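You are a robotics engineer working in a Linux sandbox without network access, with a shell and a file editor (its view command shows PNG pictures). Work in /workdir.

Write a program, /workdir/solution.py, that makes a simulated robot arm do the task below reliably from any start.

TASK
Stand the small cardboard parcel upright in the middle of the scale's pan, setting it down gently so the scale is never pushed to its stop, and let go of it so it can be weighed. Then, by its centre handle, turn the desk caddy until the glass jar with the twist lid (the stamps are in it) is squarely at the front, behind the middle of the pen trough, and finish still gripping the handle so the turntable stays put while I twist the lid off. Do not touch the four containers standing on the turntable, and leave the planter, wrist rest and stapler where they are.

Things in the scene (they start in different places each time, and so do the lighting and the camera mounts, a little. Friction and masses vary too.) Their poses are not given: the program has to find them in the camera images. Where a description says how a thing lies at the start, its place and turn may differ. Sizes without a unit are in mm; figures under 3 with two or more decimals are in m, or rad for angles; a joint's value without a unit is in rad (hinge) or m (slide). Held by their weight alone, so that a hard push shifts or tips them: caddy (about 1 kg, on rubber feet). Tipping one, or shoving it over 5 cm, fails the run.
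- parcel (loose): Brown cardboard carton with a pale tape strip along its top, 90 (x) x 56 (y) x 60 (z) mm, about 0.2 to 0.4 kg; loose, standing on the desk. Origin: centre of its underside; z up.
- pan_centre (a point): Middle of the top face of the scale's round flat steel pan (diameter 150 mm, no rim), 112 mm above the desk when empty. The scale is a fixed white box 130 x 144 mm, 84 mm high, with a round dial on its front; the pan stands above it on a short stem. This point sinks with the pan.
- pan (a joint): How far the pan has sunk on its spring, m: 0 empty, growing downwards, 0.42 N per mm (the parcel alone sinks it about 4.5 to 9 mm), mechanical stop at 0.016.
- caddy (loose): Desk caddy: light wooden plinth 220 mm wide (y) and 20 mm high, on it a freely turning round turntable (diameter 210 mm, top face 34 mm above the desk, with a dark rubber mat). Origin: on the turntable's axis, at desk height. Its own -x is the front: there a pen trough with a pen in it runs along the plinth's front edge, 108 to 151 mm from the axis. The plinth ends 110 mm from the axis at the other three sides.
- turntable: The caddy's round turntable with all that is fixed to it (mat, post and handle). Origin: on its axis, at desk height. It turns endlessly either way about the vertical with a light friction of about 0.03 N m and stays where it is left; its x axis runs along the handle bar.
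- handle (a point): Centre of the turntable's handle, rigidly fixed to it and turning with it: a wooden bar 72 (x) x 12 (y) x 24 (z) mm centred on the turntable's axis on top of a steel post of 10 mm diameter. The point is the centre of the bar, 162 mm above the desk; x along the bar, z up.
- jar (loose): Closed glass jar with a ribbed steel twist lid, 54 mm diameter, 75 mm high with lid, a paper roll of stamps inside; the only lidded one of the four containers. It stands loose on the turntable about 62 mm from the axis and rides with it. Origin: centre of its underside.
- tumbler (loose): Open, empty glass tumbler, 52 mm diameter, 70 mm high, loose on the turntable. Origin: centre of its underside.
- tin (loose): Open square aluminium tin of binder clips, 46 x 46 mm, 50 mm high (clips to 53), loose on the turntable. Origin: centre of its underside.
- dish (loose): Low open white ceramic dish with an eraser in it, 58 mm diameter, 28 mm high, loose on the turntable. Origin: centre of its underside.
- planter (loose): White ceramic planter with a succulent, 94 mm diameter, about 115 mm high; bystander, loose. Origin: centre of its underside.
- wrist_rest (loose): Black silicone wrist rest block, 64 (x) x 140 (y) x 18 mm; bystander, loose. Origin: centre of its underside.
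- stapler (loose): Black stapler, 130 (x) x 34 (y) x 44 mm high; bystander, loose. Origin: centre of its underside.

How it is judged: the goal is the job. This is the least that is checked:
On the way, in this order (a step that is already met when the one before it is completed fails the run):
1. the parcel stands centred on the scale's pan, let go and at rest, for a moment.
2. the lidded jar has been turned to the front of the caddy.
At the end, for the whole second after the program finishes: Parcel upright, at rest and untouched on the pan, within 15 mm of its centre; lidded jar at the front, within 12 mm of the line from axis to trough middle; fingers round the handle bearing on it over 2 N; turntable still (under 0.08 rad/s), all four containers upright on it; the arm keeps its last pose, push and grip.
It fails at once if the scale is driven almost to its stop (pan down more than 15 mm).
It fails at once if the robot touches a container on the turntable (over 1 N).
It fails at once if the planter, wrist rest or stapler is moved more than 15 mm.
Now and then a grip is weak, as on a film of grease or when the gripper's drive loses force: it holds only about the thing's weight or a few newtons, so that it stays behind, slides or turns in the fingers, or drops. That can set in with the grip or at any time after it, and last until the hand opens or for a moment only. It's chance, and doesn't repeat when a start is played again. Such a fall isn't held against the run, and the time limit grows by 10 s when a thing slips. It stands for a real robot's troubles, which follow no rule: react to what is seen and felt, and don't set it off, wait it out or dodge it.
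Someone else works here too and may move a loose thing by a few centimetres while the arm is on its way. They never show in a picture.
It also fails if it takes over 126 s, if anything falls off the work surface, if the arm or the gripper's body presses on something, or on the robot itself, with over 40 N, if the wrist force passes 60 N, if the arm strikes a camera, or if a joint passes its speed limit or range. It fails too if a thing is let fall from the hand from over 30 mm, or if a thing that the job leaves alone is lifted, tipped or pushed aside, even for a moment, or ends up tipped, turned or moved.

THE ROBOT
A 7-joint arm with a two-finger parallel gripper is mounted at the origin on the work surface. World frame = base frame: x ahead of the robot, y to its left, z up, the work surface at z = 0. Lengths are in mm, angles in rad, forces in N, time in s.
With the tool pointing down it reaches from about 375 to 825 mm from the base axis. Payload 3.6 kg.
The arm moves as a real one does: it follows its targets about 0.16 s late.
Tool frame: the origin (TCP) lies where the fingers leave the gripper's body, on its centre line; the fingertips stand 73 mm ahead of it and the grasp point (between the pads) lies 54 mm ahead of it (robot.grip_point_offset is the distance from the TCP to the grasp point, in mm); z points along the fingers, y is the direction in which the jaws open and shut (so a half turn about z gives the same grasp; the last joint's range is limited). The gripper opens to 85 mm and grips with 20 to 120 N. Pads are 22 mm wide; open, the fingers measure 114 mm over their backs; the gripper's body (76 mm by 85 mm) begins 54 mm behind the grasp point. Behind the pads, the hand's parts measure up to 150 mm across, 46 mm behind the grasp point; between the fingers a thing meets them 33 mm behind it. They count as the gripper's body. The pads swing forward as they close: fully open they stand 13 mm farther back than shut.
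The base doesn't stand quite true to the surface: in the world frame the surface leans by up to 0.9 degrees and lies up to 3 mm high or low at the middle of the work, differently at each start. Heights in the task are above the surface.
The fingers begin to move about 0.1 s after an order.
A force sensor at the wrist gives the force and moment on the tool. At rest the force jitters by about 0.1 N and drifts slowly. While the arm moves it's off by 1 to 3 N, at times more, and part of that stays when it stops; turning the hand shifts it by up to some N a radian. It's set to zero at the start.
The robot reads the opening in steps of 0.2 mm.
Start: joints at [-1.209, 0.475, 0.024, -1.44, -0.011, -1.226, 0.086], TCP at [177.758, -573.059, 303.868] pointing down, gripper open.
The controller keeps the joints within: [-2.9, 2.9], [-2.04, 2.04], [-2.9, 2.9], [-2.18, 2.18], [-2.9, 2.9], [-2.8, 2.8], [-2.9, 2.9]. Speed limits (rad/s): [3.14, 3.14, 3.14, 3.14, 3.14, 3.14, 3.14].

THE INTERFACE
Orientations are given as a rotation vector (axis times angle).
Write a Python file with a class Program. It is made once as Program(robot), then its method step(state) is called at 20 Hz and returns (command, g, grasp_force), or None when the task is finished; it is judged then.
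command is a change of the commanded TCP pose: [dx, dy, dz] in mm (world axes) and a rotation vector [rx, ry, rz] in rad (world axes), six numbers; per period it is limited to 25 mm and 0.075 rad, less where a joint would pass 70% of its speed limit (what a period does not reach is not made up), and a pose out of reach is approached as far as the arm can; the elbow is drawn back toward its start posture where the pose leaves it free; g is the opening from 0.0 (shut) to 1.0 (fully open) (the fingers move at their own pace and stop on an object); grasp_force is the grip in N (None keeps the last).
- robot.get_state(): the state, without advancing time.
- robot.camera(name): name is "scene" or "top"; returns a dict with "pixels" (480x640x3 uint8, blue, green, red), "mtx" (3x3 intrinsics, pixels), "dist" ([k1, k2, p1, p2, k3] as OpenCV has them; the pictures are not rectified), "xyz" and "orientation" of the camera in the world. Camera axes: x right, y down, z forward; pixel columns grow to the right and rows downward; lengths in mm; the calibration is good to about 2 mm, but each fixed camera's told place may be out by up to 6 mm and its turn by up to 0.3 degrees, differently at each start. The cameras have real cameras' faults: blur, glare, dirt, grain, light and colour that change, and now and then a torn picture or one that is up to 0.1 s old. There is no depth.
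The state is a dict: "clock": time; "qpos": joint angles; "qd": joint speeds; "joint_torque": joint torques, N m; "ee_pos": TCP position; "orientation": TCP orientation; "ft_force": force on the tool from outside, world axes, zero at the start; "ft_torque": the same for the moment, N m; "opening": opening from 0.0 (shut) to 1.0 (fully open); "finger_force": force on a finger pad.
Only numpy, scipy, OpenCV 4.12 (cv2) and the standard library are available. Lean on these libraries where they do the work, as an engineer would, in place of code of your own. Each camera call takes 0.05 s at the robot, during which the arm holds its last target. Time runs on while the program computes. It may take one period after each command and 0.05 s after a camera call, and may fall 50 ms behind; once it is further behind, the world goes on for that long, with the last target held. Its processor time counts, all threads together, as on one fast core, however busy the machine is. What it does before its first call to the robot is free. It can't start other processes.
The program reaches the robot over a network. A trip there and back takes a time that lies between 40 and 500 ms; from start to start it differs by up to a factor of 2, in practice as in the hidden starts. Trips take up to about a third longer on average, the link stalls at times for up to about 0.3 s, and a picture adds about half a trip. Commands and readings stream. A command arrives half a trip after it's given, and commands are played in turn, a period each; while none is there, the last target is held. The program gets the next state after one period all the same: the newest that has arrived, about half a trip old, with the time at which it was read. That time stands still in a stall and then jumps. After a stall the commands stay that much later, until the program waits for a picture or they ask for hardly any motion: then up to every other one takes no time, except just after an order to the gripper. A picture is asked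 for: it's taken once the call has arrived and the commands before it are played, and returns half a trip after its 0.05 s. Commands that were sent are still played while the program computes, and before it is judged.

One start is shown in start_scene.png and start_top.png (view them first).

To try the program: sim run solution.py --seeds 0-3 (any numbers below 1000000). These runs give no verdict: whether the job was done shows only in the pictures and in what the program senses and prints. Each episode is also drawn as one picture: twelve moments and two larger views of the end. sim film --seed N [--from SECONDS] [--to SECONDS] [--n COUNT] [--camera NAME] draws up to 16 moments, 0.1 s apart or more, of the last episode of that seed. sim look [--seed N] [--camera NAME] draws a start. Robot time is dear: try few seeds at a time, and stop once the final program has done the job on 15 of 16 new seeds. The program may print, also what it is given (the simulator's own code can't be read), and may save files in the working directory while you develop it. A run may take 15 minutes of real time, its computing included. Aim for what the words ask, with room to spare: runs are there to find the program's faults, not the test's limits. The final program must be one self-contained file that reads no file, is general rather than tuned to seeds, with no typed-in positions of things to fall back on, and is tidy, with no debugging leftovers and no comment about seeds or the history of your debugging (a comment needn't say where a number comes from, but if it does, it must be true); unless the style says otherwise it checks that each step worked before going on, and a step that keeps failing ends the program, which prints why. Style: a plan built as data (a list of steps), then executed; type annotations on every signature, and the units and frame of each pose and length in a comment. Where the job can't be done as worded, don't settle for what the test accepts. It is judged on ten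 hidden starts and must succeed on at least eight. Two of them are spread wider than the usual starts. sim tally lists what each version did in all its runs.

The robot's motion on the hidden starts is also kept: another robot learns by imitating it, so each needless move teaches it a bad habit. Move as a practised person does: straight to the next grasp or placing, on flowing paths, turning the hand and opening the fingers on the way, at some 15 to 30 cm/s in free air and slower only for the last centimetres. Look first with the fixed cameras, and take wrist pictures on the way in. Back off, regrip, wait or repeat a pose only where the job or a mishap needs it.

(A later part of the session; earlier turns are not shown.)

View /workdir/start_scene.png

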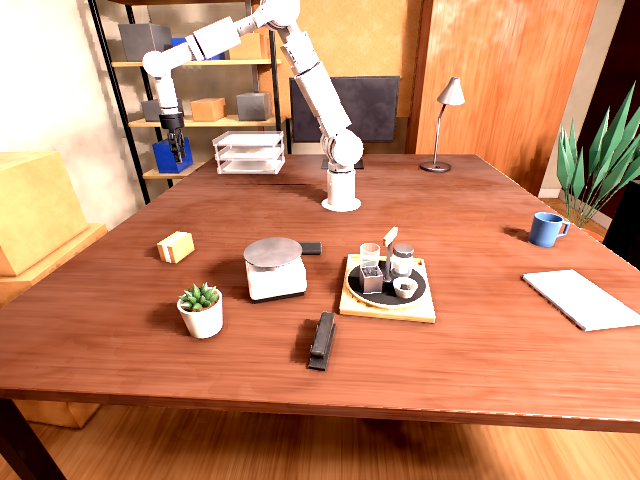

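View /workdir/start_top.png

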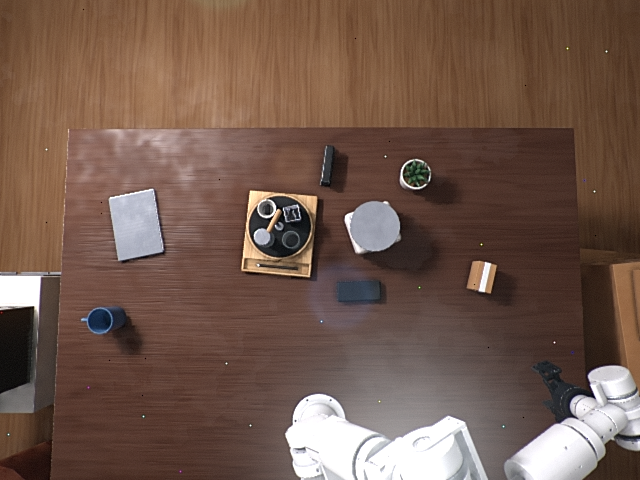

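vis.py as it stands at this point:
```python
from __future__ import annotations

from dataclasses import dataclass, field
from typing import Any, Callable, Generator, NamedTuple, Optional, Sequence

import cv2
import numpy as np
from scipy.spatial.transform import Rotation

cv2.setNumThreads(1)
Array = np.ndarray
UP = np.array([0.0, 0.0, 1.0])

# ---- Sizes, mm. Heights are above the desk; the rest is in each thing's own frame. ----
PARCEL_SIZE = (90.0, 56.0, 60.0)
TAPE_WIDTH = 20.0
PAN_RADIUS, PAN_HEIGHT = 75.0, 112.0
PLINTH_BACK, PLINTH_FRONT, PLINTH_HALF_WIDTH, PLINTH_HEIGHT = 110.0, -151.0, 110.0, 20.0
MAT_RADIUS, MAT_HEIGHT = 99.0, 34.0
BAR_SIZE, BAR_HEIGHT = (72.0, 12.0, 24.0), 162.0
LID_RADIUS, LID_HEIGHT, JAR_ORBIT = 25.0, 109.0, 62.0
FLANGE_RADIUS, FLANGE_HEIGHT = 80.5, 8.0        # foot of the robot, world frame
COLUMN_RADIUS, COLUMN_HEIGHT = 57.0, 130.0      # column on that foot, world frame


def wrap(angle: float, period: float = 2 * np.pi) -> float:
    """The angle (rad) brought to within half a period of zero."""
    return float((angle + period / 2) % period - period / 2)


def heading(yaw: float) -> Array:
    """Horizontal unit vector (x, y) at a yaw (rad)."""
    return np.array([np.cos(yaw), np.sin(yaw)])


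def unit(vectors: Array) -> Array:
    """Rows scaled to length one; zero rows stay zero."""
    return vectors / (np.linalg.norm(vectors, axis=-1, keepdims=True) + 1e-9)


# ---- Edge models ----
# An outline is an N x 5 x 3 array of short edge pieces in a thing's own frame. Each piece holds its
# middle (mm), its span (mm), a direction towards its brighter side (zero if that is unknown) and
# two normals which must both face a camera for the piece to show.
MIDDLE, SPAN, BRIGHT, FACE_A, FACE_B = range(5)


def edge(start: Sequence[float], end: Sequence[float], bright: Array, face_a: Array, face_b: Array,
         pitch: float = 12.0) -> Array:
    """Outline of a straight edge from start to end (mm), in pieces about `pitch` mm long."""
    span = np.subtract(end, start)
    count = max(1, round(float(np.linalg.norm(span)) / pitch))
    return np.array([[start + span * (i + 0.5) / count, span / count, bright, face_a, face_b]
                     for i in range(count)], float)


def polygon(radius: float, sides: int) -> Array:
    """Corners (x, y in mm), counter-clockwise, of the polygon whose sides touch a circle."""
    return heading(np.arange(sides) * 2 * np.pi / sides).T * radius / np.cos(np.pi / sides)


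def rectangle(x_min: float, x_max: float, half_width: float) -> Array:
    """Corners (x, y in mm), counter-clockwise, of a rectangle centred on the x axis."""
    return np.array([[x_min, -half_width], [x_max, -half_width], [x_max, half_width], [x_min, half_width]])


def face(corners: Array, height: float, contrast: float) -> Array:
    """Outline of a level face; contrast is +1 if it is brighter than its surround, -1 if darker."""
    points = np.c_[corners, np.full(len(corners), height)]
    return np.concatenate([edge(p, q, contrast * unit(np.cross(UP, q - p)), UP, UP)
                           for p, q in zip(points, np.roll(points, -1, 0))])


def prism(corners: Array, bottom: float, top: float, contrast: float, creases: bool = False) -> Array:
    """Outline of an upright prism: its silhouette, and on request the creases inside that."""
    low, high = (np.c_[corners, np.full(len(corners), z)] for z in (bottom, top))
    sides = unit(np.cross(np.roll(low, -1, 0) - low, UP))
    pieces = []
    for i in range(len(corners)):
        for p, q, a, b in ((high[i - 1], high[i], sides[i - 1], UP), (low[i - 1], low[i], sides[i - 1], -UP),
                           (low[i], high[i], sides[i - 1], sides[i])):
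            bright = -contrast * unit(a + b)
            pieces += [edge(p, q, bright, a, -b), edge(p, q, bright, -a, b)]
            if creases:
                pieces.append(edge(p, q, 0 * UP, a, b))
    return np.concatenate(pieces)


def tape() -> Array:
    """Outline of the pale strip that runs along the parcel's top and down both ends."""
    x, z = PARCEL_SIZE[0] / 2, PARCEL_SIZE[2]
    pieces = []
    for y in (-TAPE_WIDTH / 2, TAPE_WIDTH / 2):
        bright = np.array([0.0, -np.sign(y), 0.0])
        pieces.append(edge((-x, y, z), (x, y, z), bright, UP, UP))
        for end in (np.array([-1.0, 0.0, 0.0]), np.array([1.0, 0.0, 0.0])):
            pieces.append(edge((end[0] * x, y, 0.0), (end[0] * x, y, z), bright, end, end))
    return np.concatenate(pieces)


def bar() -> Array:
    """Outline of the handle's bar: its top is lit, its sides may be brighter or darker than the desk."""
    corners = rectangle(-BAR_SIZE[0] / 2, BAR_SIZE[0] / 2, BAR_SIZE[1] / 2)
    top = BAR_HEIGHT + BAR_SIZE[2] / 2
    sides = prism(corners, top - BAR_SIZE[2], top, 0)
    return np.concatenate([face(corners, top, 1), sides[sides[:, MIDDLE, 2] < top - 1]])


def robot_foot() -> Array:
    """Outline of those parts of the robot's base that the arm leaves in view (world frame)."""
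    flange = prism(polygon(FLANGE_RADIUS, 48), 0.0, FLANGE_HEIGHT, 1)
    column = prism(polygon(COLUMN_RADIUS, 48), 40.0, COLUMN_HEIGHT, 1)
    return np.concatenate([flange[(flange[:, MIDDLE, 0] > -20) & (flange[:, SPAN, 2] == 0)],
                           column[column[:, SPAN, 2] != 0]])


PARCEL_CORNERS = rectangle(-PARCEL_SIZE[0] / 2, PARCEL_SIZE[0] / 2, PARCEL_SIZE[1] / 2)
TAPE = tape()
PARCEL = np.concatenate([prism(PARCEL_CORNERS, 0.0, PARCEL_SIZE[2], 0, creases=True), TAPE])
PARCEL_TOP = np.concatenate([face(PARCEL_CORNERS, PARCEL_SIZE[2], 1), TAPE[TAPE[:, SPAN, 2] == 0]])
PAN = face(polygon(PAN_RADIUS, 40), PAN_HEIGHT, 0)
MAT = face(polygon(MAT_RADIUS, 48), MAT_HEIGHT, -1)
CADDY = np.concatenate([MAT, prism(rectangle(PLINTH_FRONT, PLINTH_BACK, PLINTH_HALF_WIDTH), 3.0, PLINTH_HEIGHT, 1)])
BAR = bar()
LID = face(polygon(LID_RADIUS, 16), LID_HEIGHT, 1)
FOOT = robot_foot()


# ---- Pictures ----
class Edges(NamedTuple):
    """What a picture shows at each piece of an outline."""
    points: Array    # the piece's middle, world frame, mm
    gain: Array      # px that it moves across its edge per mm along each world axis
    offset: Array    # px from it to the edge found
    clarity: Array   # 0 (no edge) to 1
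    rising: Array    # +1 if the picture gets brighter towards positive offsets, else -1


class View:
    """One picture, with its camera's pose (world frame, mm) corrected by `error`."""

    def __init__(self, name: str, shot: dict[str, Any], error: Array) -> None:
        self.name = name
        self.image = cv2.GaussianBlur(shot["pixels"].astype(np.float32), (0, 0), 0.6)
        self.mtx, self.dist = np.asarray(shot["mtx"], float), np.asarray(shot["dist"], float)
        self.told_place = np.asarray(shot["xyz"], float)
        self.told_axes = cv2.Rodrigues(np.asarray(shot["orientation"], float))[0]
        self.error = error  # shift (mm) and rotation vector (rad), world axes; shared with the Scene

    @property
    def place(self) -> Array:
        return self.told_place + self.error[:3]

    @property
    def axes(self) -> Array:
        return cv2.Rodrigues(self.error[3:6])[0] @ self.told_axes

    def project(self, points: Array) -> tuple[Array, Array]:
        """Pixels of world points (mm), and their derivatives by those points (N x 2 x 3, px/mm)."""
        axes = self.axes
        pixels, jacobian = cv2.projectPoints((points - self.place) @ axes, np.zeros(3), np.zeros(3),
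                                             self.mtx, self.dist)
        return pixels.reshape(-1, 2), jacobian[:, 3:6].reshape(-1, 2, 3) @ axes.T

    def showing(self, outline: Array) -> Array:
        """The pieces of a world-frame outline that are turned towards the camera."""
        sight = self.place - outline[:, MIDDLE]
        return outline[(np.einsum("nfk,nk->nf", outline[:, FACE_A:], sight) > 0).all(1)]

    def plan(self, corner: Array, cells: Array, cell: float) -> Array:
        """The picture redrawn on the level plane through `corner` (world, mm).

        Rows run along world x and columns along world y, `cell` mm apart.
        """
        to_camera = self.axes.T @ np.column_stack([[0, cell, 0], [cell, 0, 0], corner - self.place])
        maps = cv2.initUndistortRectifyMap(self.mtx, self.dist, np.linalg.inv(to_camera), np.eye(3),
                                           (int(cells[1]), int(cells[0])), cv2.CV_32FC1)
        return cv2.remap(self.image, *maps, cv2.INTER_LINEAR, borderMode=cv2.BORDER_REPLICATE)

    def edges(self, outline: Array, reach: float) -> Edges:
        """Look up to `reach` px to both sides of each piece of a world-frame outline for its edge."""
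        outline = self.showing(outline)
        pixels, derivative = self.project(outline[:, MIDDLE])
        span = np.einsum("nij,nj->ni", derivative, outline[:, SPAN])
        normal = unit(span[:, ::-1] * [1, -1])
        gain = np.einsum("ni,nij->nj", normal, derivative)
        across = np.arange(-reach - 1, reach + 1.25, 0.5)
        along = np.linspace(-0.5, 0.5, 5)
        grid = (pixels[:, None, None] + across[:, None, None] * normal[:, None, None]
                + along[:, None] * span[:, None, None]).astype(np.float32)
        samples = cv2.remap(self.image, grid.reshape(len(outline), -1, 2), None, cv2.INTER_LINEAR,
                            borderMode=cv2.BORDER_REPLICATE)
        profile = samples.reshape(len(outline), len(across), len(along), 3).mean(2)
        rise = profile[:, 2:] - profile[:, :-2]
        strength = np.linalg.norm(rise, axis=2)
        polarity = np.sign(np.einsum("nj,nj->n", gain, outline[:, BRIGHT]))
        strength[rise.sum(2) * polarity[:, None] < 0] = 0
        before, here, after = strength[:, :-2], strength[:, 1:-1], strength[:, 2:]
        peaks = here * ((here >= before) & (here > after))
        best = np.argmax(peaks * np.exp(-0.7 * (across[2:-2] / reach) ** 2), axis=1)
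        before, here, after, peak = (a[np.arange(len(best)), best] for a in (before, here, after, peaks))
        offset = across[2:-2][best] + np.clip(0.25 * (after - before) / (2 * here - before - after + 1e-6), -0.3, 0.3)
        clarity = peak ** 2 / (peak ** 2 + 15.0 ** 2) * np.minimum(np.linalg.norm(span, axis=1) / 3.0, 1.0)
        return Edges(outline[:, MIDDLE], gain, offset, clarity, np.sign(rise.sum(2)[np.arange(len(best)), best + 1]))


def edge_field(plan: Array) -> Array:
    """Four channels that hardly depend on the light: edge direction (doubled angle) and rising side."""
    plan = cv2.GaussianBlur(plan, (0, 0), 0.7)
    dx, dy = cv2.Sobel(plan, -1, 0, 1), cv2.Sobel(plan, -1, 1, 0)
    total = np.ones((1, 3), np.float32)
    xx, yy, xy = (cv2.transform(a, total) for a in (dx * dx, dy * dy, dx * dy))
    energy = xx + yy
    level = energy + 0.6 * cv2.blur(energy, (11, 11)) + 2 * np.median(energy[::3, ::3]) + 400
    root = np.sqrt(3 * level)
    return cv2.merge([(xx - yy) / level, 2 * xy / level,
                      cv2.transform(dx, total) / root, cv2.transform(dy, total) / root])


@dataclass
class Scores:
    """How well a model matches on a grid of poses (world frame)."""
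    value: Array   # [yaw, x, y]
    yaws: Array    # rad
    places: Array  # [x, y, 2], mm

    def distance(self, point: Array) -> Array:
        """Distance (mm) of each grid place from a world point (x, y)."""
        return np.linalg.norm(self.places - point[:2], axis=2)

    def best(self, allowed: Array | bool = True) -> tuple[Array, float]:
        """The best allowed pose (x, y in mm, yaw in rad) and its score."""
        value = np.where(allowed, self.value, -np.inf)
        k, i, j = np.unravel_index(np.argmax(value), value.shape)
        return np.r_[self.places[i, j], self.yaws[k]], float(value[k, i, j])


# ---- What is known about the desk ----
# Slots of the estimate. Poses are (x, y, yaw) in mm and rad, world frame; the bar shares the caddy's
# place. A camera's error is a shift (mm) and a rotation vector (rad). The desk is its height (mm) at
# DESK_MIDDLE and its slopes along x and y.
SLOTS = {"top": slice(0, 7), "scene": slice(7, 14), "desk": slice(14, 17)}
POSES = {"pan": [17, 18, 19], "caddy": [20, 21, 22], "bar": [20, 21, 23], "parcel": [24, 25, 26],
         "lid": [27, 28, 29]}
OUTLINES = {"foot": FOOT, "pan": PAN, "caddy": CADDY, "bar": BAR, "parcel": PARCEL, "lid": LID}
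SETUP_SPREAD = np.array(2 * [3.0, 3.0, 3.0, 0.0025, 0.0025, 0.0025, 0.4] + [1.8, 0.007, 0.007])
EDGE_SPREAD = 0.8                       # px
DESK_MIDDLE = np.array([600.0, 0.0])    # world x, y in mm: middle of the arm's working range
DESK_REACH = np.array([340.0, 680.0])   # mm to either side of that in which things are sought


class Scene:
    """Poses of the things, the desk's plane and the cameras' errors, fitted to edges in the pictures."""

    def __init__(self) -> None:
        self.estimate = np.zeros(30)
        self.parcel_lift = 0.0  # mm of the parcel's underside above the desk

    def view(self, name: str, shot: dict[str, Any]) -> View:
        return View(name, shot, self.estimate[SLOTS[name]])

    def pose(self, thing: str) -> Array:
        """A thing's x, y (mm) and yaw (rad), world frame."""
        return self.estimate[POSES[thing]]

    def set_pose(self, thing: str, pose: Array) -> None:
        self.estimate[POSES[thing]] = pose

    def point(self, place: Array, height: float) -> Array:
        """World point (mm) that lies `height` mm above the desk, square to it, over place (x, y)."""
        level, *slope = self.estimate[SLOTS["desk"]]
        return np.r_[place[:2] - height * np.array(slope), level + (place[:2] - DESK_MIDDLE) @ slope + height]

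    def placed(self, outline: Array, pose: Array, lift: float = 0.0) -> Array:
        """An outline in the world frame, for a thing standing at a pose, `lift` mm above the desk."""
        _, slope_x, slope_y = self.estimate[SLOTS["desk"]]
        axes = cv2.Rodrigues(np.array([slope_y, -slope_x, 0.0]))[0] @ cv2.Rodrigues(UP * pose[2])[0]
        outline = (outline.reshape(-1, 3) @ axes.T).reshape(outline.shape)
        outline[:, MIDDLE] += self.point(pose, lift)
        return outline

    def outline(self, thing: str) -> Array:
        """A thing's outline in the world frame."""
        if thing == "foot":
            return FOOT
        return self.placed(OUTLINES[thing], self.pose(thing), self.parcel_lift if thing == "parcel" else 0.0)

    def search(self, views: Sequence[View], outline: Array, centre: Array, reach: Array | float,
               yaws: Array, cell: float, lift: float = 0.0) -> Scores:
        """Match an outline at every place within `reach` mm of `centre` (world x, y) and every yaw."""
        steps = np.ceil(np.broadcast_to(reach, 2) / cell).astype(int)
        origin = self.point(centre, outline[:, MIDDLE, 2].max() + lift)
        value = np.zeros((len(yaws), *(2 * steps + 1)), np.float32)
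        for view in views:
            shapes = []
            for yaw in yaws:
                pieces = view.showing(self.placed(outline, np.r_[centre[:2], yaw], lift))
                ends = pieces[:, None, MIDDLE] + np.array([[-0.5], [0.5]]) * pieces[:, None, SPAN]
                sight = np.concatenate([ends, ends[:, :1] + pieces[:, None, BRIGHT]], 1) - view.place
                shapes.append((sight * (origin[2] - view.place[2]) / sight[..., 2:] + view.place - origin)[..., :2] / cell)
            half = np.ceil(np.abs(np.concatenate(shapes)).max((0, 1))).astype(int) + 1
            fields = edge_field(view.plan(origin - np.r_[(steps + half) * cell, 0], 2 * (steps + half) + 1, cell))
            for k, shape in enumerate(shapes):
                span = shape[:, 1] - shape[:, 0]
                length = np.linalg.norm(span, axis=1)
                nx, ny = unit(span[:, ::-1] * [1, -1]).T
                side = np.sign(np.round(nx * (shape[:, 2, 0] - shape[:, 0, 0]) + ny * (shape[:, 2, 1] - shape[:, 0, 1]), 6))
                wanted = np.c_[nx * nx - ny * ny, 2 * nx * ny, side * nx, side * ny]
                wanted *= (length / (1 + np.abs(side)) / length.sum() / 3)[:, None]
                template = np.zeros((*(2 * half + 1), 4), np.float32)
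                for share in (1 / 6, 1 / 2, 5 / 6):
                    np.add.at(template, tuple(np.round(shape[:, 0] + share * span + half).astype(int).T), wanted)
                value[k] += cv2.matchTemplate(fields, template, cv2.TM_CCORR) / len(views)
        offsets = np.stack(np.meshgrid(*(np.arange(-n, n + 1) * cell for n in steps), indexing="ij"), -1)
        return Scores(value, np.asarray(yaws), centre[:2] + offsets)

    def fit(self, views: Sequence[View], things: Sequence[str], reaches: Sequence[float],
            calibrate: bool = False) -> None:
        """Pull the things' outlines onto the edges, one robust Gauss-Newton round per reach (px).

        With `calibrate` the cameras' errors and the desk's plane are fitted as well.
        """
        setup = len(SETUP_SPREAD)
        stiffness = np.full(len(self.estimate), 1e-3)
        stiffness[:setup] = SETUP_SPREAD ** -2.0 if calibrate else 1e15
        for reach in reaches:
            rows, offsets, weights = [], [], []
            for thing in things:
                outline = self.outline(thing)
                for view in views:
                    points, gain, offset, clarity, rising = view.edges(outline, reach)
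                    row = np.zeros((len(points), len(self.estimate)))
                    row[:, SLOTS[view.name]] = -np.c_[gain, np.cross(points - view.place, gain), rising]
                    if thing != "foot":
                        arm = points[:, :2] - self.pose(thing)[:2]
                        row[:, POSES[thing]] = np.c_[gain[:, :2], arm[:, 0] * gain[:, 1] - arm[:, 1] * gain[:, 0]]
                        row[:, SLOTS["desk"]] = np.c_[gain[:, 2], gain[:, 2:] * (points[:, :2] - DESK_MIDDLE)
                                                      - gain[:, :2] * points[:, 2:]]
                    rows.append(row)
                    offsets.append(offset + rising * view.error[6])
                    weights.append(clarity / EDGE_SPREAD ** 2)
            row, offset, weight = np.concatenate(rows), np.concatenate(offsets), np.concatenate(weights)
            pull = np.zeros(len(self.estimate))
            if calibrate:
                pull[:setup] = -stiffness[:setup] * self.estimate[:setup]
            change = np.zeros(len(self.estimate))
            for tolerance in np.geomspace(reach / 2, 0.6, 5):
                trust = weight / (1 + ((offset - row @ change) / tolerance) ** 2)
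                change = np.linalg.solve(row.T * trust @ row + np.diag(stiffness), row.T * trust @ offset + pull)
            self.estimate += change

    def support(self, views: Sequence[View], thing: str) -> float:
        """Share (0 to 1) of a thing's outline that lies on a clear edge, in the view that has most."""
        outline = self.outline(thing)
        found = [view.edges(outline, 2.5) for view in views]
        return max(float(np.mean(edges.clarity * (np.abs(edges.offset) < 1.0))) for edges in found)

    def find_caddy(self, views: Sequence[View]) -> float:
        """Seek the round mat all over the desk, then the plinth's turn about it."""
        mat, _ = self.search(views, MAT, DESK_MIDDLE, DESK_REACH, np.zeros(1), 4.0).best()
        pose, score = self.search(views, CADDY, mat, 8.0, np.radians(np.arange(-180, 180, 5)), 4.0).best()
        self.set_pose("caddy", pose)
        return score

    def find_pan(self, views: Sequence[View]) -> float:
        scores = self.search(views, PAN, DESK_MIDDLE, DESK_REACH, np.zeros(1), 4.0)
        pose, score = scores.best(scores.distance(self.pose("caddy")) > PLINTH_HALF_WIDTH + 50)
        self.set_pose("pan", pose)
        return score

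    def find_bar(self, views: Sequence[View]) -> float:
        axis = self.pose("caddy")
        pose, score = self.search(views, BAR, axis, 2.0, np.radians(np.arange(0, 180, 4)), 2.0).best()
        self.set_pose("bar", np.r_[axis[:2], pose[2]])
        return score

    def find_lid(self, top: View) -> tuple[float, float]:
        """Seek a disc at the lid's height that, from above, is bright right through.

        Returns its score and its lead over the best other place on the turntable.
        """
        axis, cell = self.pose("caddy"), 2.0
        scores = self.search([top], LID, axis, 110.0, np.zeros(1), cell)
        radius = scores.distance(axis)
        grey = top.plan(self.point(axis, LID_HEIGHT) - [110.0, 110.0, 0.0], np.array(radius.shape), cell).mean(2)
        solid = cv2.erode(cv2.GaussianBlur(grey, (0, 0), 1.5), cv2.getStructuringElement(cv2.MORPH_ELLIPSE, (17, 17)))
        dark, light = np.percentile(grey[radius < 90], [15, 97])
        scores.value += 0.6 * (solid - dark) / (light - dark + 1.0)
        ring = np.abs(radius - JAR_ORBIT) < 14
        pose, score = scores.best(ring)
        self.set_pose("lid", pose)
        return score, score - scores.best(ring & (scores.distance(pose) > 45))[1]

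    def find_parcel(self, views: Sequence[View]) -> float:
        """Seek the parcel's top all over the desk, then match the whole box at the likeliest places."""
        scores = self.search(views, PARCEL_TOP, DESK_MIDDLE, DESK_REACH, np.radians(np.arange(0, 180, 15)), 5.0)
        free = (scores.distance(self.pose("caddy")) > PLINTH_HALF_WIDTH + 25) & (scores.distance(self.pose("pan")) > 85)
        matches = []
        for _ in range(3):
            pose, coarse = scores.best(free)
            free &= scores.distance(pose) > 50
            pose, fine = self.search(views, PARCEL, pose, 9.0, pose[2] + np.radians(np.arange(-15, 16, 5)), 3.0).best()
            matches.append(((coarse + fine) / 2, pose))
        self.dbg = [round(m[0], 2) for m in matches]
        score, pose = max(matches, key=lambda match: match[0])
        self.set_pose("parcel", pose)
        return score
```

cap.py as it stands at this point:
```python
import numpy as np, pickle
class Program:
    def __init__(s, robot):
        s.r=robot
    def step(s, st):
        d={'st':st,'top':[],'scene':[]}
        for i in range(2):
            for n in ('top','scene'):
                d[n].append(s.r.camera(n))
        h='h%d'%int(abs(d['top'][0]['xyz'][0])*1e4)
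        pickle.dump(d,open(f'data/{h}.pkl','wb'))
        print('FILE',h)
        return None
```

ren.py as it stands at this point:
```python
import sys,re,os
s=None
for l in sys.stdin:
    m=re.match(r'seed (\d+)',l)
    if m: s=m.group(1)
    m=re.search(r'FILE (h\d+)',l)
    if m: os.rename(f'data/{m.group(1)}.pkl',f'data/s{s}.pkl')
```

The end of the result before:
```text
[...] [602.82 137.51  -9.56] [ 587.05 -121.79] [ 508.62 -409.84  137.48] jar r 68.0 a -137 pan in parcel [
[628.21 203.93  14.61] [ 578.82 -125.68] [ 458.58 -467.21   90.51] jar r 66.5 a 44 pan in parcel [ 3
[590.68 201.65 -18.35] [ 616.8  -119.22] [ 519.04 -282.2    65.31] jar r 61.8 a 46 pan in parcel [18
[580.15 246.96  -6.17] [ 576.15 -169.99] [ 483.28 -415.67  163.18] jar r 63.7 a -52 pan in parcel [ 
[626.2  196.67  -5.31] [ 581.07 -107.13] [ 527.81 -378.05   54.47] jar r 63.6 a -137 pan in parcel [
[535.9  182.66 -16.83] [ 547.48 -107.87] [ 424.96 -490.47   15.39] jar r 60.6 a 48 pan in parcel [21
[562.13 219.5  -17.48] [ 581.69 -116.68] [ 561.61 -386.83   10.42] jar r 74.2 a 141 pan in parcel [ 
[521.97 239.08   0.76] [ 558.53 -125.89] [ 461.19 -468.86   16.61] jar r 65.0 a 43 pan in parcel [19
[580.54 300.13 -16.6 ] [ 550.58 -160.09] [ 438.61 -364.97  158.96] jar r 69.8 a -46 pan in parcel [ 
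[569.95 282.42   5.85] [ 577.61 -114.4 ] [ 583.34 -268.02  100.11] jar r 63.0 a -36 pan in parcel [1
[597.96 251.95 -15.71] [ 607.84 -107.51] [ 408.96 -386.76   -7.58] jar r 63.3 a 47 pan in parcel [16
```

```bash
cd /workdir; python3 - <<'E'
s=open('vis.py').read()
s=s.replace("= 80.5, 8.0 ","= 82.5, 8.0 ")
s=s.replace("stiffness = np.full(len(self.estimate), 1e-3)\n","stiffness = np.full(len(self.estimate), 1e-2)\n        stiffness[[slots[2] for slots in POSES.values()]] = 50.0\n")
open('vis.py','w').write(s)
E
export OMP_NUM_THREADS=1; python3 tv.py | tail -8
cat > mot.py <<'E'


# ---- The arm ----
PERIOD = 0.05                   # s
FULL_OPENING = 85.0             # mm
TIP_LENGTH = 73.0               # mm from the TCP to the fingertips
FREE_SPEED, TURN_SPEED = 200.0, 0.9   # mean mm/s and rad/s of a move in free air
WRIST_LIMIT = 2.8               # rad that the last joint may be turned to either side

Command = tuple[Array, float, float]
Motion = Generator[Command, None, None]


class Mishap(Exception):
    """A step did not work; the message says why."""


@dataclass(frozen=True)
class Leg:
    """One stretch of a path."""
    goal: Array            # TCP x, y, z (mm) and hand yaw (rad), world frame
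    speed: float = FREE_SPEED   # mean, mm/s
    overlap: float = 0.0   # s by which it starts before the leg ahead of it ends


def hand_rotation(yaw: float) -> Rotation:
    """Tool orientation with the fingers straight down and the tool's x axis at a world yaw (rad)."""
    return Rotation.from_euler("xz", [np.pi, yaw])


class Arm:
    """Streams commands to a hand that points straight down, and keeps the latest readings."""

    def __init__(self, state: dict[str, Any]) -> None:
        self.state = state
        self.rotation = Rotation.from_rotvec(state["orientation"])  # as commanded
        x_axis = self.rotation.apply([1.0, 0.0, 0.0])
        self.target = np.r_[state["ee_pos"], np.arctan2(x_axis[1], x_axis[0])]  # as Leg.goal
        self.opening = FULL_OPENING  # mm, as commanded
        self.grip = 40.0             # N, as commanded

    @property
    def position(self) -> Array:
        return np.asarray(self.state["ee_pos"], float)

    @property
    def force(self) -> Array:
        return np.asarray(self.state["ft_force"], float)

    @property
    def gap(self) -> float:
        return self.state["opening"] * FULL_OPENING

    def wrist_angle(self, place: Array, yaw: float) -> float:
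        """About where the last joint (rad) stands with the hand over `place` (x, y) at a yaw."""
        swing = np.arctan2(place[1], place[0]) - np.arctan2(self.target[1], self.target[0])
        return float(self.state["qpos"][6] + swing - (yaw - self.target[3]))

    def tick(self, target: Optional[Array] = None) -> Motion:
        target = self.target if target is None else target
        rotation = hand_rotation(target[3])
        turn = (rotation * self.rotation.inv()).as_rotvec()
        change = np.r_[target[:3] - self.target[:3], turn]
        self.target, self.rotation = target.copy(), rotation
        yield change, self.opening / FULL_OPENING, self.grip

    def wait(self, seconds: float) -> Motion:
        for _ in range(round(seconds / PERIOD)):
            yield from self.tick()

    def glide(self, legs: Sequence[Leg], watch: Callable[[], None] = lambda: None) -> Motion:
        start = self.target.copy()
        changes = np.diff([start] + [leg.goal for leg in legs], axis=0)
        begins, lengths, end = [], [], 0.0
        for leg, change in zip(legs, changes):
            distance = np.linalg.norm(change[:3])
            lengths.append(max(distance / leg.speed, abs(change[3]) / TURN_SPEED, np.sqrt(distance / 200.0), 0.2))
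            begins.append(max(end - leg.overlap, end - lengths[-1], 0.0))
            end = begins[-1] + lengths[-1]
        for time in np.arange(PERIOD, end + PERIOD, PERIOD):
            share = np.clip((time - np.array(begins)) / lengths, 0, 1)
            yield from self.tick(start + (0.5 - 0.5 * np.cos(np.pi * share)) @ changes)
            watch()


class Program:
    def __init__(self, robot):
        self.robot=robot; self.arm=None; self.scene=Scene(); self.run=self.main(); self.tag=''
    def look(self,n):
        return self.scene.view(n,self.robot.camera(n))
    def step(self,state):
        if self.arm is None: self.arm=Arm(state)
        self.arm.state=state
        return next(self.run,None)
    def main(self):
        sc=self.scene; A=self.arm
        V=[self.look('top'),self.look('scene')]
        sc.fit(V,['foot'],[4,3],True)
        sc.find_caddy(V); sc.find_pan(V)
        sc.fit(V,['foot','caddy','pan'],[4,3,2],True)
        sc.find_bar(V); sc.find_lid(V[0]); sc.find_parcel(V)
        sc.fit(V,['foot','caddy','pan','bar','parcel'],[2.5,2,2],True)
        sc.fit(V[:1],['lid'],[2,2])
        print('est',np.round(sc.estimate,3).tolist())
        def at(pose,h,yaw): return np.r_[sc.point(pose,h)+[0,0,53.9],yaw]
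        p=sc.pose('parcel'); yaw=A.target[3]+wrap(p[2]-A.target[3],np.pi)
        self.tag='reach'
        h=at(p,100,yaw)
        yield from A.glide([Leg(h+[0,0,50,0]),Leg(h,overlap=0.7)])
        yield from A.wait(0.1)
        V=[self.look('scene'),self.look('top')]
        q,s=sc.search(V[:1],PARCEL,p,60.,p[2]+np.radians(np.arange(-30,31,6)),3.).best()
        sc.set_pose('parcel',q); sc.fit(V[:1],['parcel'],[2.5,2]); q=sc.pose('parcel')
        print('parcel relook',np.round(q-p,2),s)
        legs=[]
        if np.linalg.norm((q-p)[:2])>5:
            p=q; yaw=A.target[3]+wrap(p[2]-A.target[3],np.pi); legs=[Leg(at(p,100,yaw))]
        self.tag='down'
        yield from A.glide(legs+[Leg(at(p,35,yaw),100)])
        self.tag='close'; A.opening=0
        yield from A.wait(1.0)
        self.tag='carry'
        n=sc.pose('pan')
        yield from A.glide([Leg(at(p,35+150,yaw)),Leg(at(n,35+150,yaw),overlap=0.25),Leg(at(n,35+122,yaw),overlap=0.4)])
        self.tag='hover'
        self.look('scene')
        yield from A.wait(0.5)
        self.tag='set'
        yield from A.glide([Leg(at(n,35+112-7,yaw),12)])
        yield from A.wait(1.0)
        self.tag='open'; A.opening=85
        yield from A.wait(0.1)
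        self.look('top')
        yield from A.wait(0.3)
        c=sc.pose('caddy'); l=sc.pose('lid')-c
        turn=wrap(c[2]+np.pi-np.arctan2(l[1],l[0]))
        y0=yaw+wrap(sc.pose('bar')[2]-yaw,np.pi)
        ys=[y0+k*np.pi for k in (0,-1,1,-2,2)]
        y=min(ys,key=lambda y:(max(abs(A.wrist_angle(c,y)),abs(A.wrist_angle(c,y+turn)),2.8),abs(y-yaw)))
        print('turn',turn,'wrist',A.wrist_angle(c,y),A.wrist_angle(c,y+turn))
        self.tag='tohandle'
        yield from A.glide([Leg(at(n,225,yaw)),Leg(at(c,225,y),overlap=0.1),Leg(at(c,210,y),overlap=0.3)])
        A.opening=50
        yield from A.wait(0.3)
        V=[self.look('scene')]; self.look('top')
        q,s=sc.search(V,CADDY,c,60.,c[2]+np.radians(np.arange(-20,21,5)),3.).best()
        sc.set_pose('caddy',q); sc.fit(V,['caddy'],[2.5,2]); q=sc.pose('caddy')
        print('caddy relook',np.round(q-c,2),s)
        if np.linalg.norm((q-c)[:2])>5: return
        self.tag='hdown'
        yield from A.glide([Leg(at(c,163,y),100)])
        yield from A.wait(0.6)
        self.tag='hclose'; A.opening=0; A.grip=30
        yield from A.wait(1.3)
        self.look('scene')
        self.tag='turn'
        yield from A.glide([Leg(at(c,163,y+turn))])
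        self.tag='end'
        yield from A.wait(0.8)
        self.look('scene'); self.look('top')
E
cat > logw.py <<'E'


import pickle as _pk
_P = Program
class _R:
    def __init__(s, r, log): s.r=r; s.log=log; s.grip_point_offset=r.grip_point_offset
    def get_state(s): return s.r.get_state()
    def camera(s, n):
        c=s.r.camera(n); s.log['pics'].append((n,c,s.r.get_state(),len(s.log['st']))); return c
class Program:
    def __init__(s, robot):
        s.log={'st':[],'pics':[]}; s.p=_P(_R(robot,s.log))
    def step(s, st):
        out=s.p.step(st)
        j=getattr(s.p,'job',s.p)
        s.log['st'].append((st,out,j.arm.target.copy(),getattr(s.p,'tag',None) or getattr(s.p,'current','')))
        if out is None:
            s.log['est']=j.scene.estimate.copy()
            h='h%d'%int(abs(s.log['pics'][0][1]['xyz'][0])*1e4)
            _pk.dump(s.log,open(f'data/{h}.pkl','wb')); print('FILE',h)
        return out
E
sed -i "s#f'data/s{s}.pkl')#f'data/r{s}.pkl')#; s#^    m=re.match#    print(l,end='')\n    m=re.match#" ren.py
cat vis.py mot.py logw.py > dev.py; time sim run dev.py --seeds 0-3 | python3 ren.py
```

```text
20 0.83s [0.6  0.68 0.53 1.3  0.89 0.56] [0.56, 0.18, 0.17] sup [0.65 0.83 0.96 0.69 0.74 0.99]
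21 0.83s [0.63 0.65 0.53 1.07 0.64 0.56] [0.56, 0.15, 0.18] sup [0.54 0.76 0.92 0.73 0.77 0.71]
22 0.88s [0.55 0.59 0.54 1.15 0.68 0.55] [0.55, 0.19, 0.17] sup [0.6  0.87 0.95 0.72 0.72 0.88]
23 0.82s [0.64 0.67 0.51 1.43 1.05 0.56] [0.56, 0.17, 0.18] sup [0.63 0.88 0.94 0.67 0.78 0.99]
[-0.38 -1.44  1.45 -0.03 -0.02  0.05  0.21  3.58 -0.86  0.94 -0.06 -0.07  0.02  0.07 -2.37  0.25  0.03]
[1.72 1.66 1.72 0.08 0.08 0.07 0.12 1.8  1.53 2.15 0.05 0.12 0.06 0.07 0.97 0.32 0.38]
[0.16 0.   0.   0.29 0.13 0.01 0.18 0.1  0.03 0.42 0.2  0.14 0.08 0.22 0.19 0.  ]
[0.36 0.   0.   1.12 0.3  0.04 0.75 0.2  0.07 1.78 0.63 0.33 0.2  0.64 0.67 0.  ]
seed 0: ran (25.02 s, 1.32 s of it while the program computed)
  peaks (forces smoothed over 0.04 s; joint_speed as a share of its limit): {'wrist_N': 13.96, 'joint_speed': 0.37}
  printed:
    est [-1.775, -2.875, 0.998, -0.001, 0.001, 0.001, 0.233, 4.367, -0.523, -4.455, -0.002, -0.005, 0.0, 0.155, -0.733, 0.005, 0.008, 597.321, -133.703, 0.007, 575.962, 130.688, -0.341, 0.582, 478.827, -292.232, 2.398, 609.1, 75.605, -0.0]
    parcel relook [-0.04  0.26 -0.01] 0.4039074182510376
    turn -2.4529887522089426 wrist -0.26153766860852956 2.191451083600413
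    caddy relook [-0.13 -0.05  0.  ] 0.5734809637069702
    FILE h4721757
seed 1: ran (24.24 s, 1.38 s of it while the program computed)
  peaks (forces smoothed over 0.04 s; joint_speed as a share of its limit): {'wrist_N': 22.39, 'joint_speed': 0.35}
  printed:
    est [2.319, -4.889, 2.976, -0.003, -0.002, 0.0, 0.265, 0.914, 0.813, 3.429, -0.0, -0.002, 0.001, 0.018, -3.984, -0.006, -0.0, 620.963, -102.661, 0.019, 512.336, 166.251, 0.314, 2.892, 424.278, -324.792, 1.216, 461.692, 193.32, 0.001]
    parcel relook [-0.69  0.01 -0.01] 0.5475723743438721
    turn 0.804548160304047 wrist 0.6558839042627569 -0.14866425604129008
    caddy relook [-0.17  0.34 -0.  ] 0.6240938305854797
    FILE h4701929
seed 2: ran (26.99 s, 0.79 s of it while the program computed)
  peaks (forces smoothed over 0.04 s; joint_speed as a share of its limit): {'wrist_N': 13.03, 'joint_speed': 0.4}; upsets: ['parcel was moved 19 mm at 3.2 s']
  printed:
    est [-3.26, -1.786, -0.787, 0.0, 0.002, 0.001, 0.075, 5.903, -1.42, 3.524, -0.003, -0.0, 0.001, 0.064, -1.786, 0.005, 0.011, 605.748, -155.298, 0.013, 553.22, 303.686, -0.287, 0.012, 454.55, -516.08, 0.162, 609.776, 329.69, -0.0]
    parcel relook [16.7  -8.89  0.  ] 0.6249669790267944
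    turn 2.424064875168206 wrist 0.5932829680441882 -1.8307819071240172
    caddy relook [-0.27 -0.06 -0.  ] 0.5993190407752991
    FILE h4623960
seed 3: ran (24.53 s, 0.92 s of it while the program computed)
  peaks (forces smoothed over 0.04 s; joint_speed as a share of its limit): {'wrist_N': 18.29, 'joint_speed': 0.35}; upsets: ['parcel was moved 25 mm at 3.1 s']
  printed:
    est [-0.532, 0.99, 1.282, 0.001, -0.0, 0.001, 0.103, 4.174, -0.52, 2.605, -0.001, 0.001, -0.001, 0.115, -2.475, 0.013, 0.004, 572.859, -108.952, -0.028, 471.511, 261.218, 0.057, 1.991, 473.44, -362.982, 1.438, 425.449, 306.305, -0.002]
    parcel relook [-1.227e+01  2.213e+01 -1.000e-02] 0.4263754189014435
    turn 0.8314146687723145 wrist 1.7374196015347914 0.9060049327624768
    caddy relook [ 0.13  0.07 -0.01] 0.5728469491004944
    FILE h4597561
seed 0 drawn, picture: /workdir/pics/film_28_0.png
seed 1 drawn, picture: /workdir/pics/film_28_1.png
seed 2 drawn, picture: /workdir/pics/film_28_2.png
seed 3 drawn, picture: /workdir/pics/film_28_3.png
4 run

real	0m36.856s
user	0m0.038s
sys	0m0.012s
```

View /workdir/pics/film_28_0.png

```bash
cd /workdir; python3 -c "import matplotlib" ; cat > plot.py <<'E'
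import pickle,sys,cv2,numpy as np
from scipy.spatial.transform import Rotation as R
def panel(t,Y,names,tags,W=1900,H=200,lim=None):
    im=np.full((H,W,3),255,np.uint8);Y=np.array(Y,float).reshape(len(t),-1)
    lo,hi=lim or (Y.min(),Y.max()+1e-6)
    X=((t-t[0])/(t[-1]-t[0])*(W-60)+55).astype(int); f=lambda y:np.clip(H-8-(y-lo)/(hi-lo)*(H-16),-5,H+5).astype(int)
    st=10**np.floor(np.log10((hi-lo)/3));st*=1 if (hi-lo)/st<9 else 2 if (hi-lo)/st<18 else 5
    for g in np.arange(np.ceil(lo/st)*st,hi,st): cv2.line(im,(50,int(f(g))),(W,int(f(g))),(225,)*3 if abs(g)>1e-9 else (120,)*3); cv2.putText(im,'%g'%round(g,3),(2,int(f(g))+4),0,.4,0)
    for i in range(len(t)):
        if i==0 or tags[i]!=tags[i-1]: cv2.line(im,(X[i],0),(X[i],H),(180,)*3); cv2.putText(im,'%s %.1f'%(tags[i][:14],t[i]),(X[i]+2,H-4),0,.38,0)
    for k in range(Y.shape[1]): cv2.polylines(im,[np.c_[X,f(Y[:,k])].astype(np.int32)],False,[(0,0,255),(0,150,0),(255,0,0),(0,0,0)][k],1,cv2.LINE_AA)
    cv2.putText(im,names,(60,12),0,.5,0);return im
out=[]
for s in sys.argv[2:]:
    L=pickle.load(open(f'data/r{s}.pkl','rb'))['st'];g=lambda k:np.array([l[0][k] for l in L]);t=g('clock');tags=[l[3] for l in L];T=np.array([l[2] for l in L])
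    P={'f':(g('ft_force'),'force',(-12,12)),'e':(g('ee_pos')-T[:,:3],'pos err',(-4,4)),'g':(np.c_[g('opening')*85,g('finger_force')],'gap, finger',None),'m':(g('ft_torque'),'torque',None),'q':(g('qpos')[:,[0,4,6]],'q',None),
    'v':(np.c_[np.linalg.norm(np.gradient(g('ee_pos'),axis=0),axis=1)*20,g('ee_pos')[:,2]],'speed,z',(0,420))}
    for k in sys.argv[1]: out.append(panel(t,P[k][0],s+' '+P[k][1],tags,lim=P[k][2],H=260 if k=='f' else 150))
cv2.imwrite('pics/p.png',np.vstack(out))
E
python3 plot.py feg 0 1 2 3
```

View /workdir/pics/p.png

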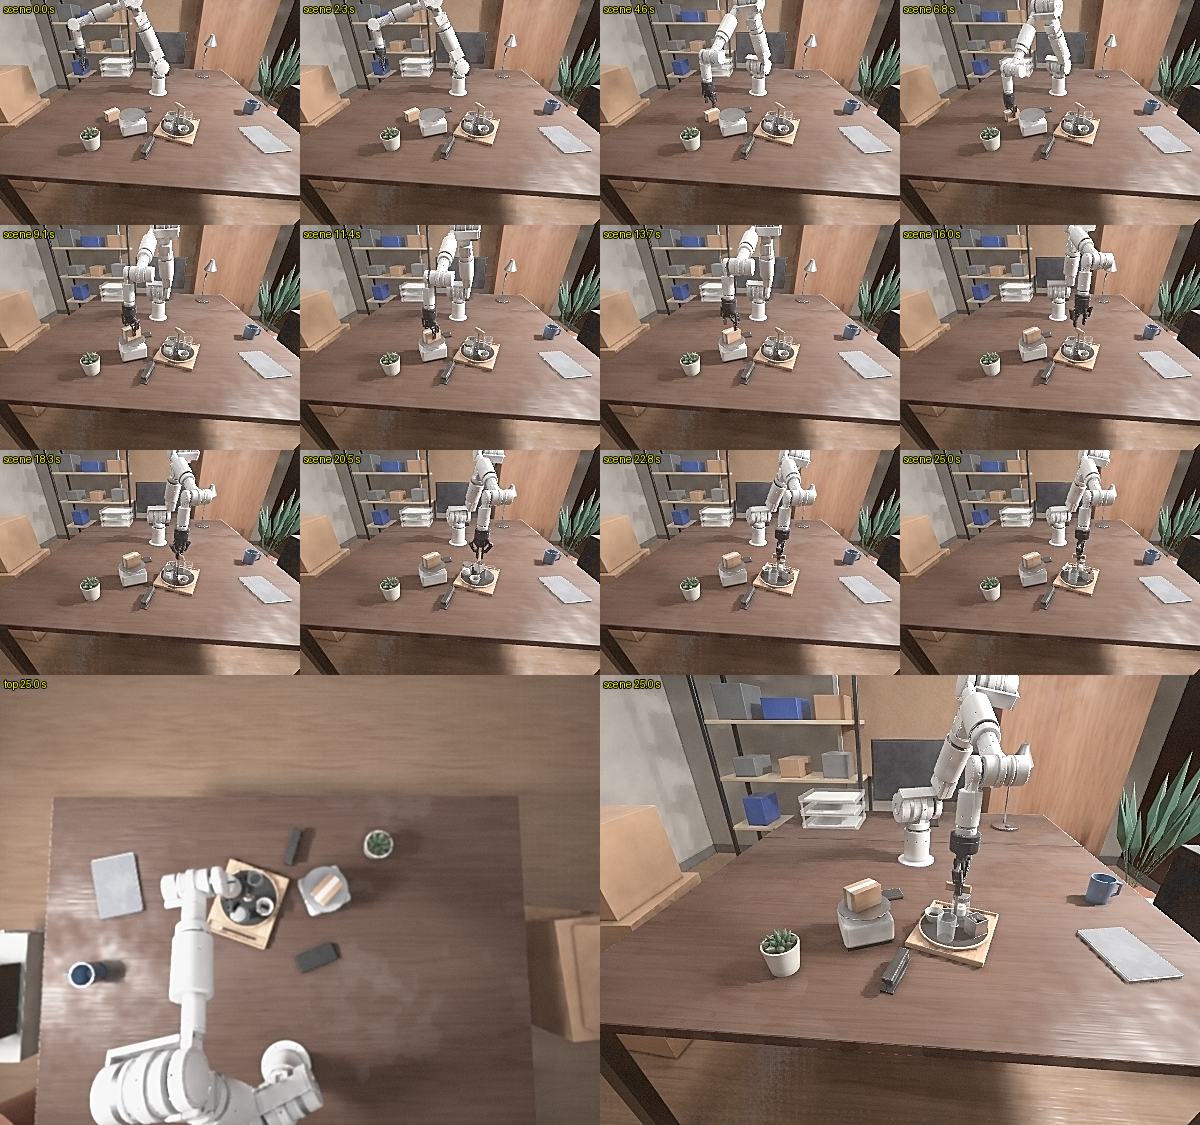

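```text
Traceback (most recent call last):
  File "<string>", line 1, in <module>
    import matplotlib
ModuleNotFoundError: No module named 'matplotlib'
```

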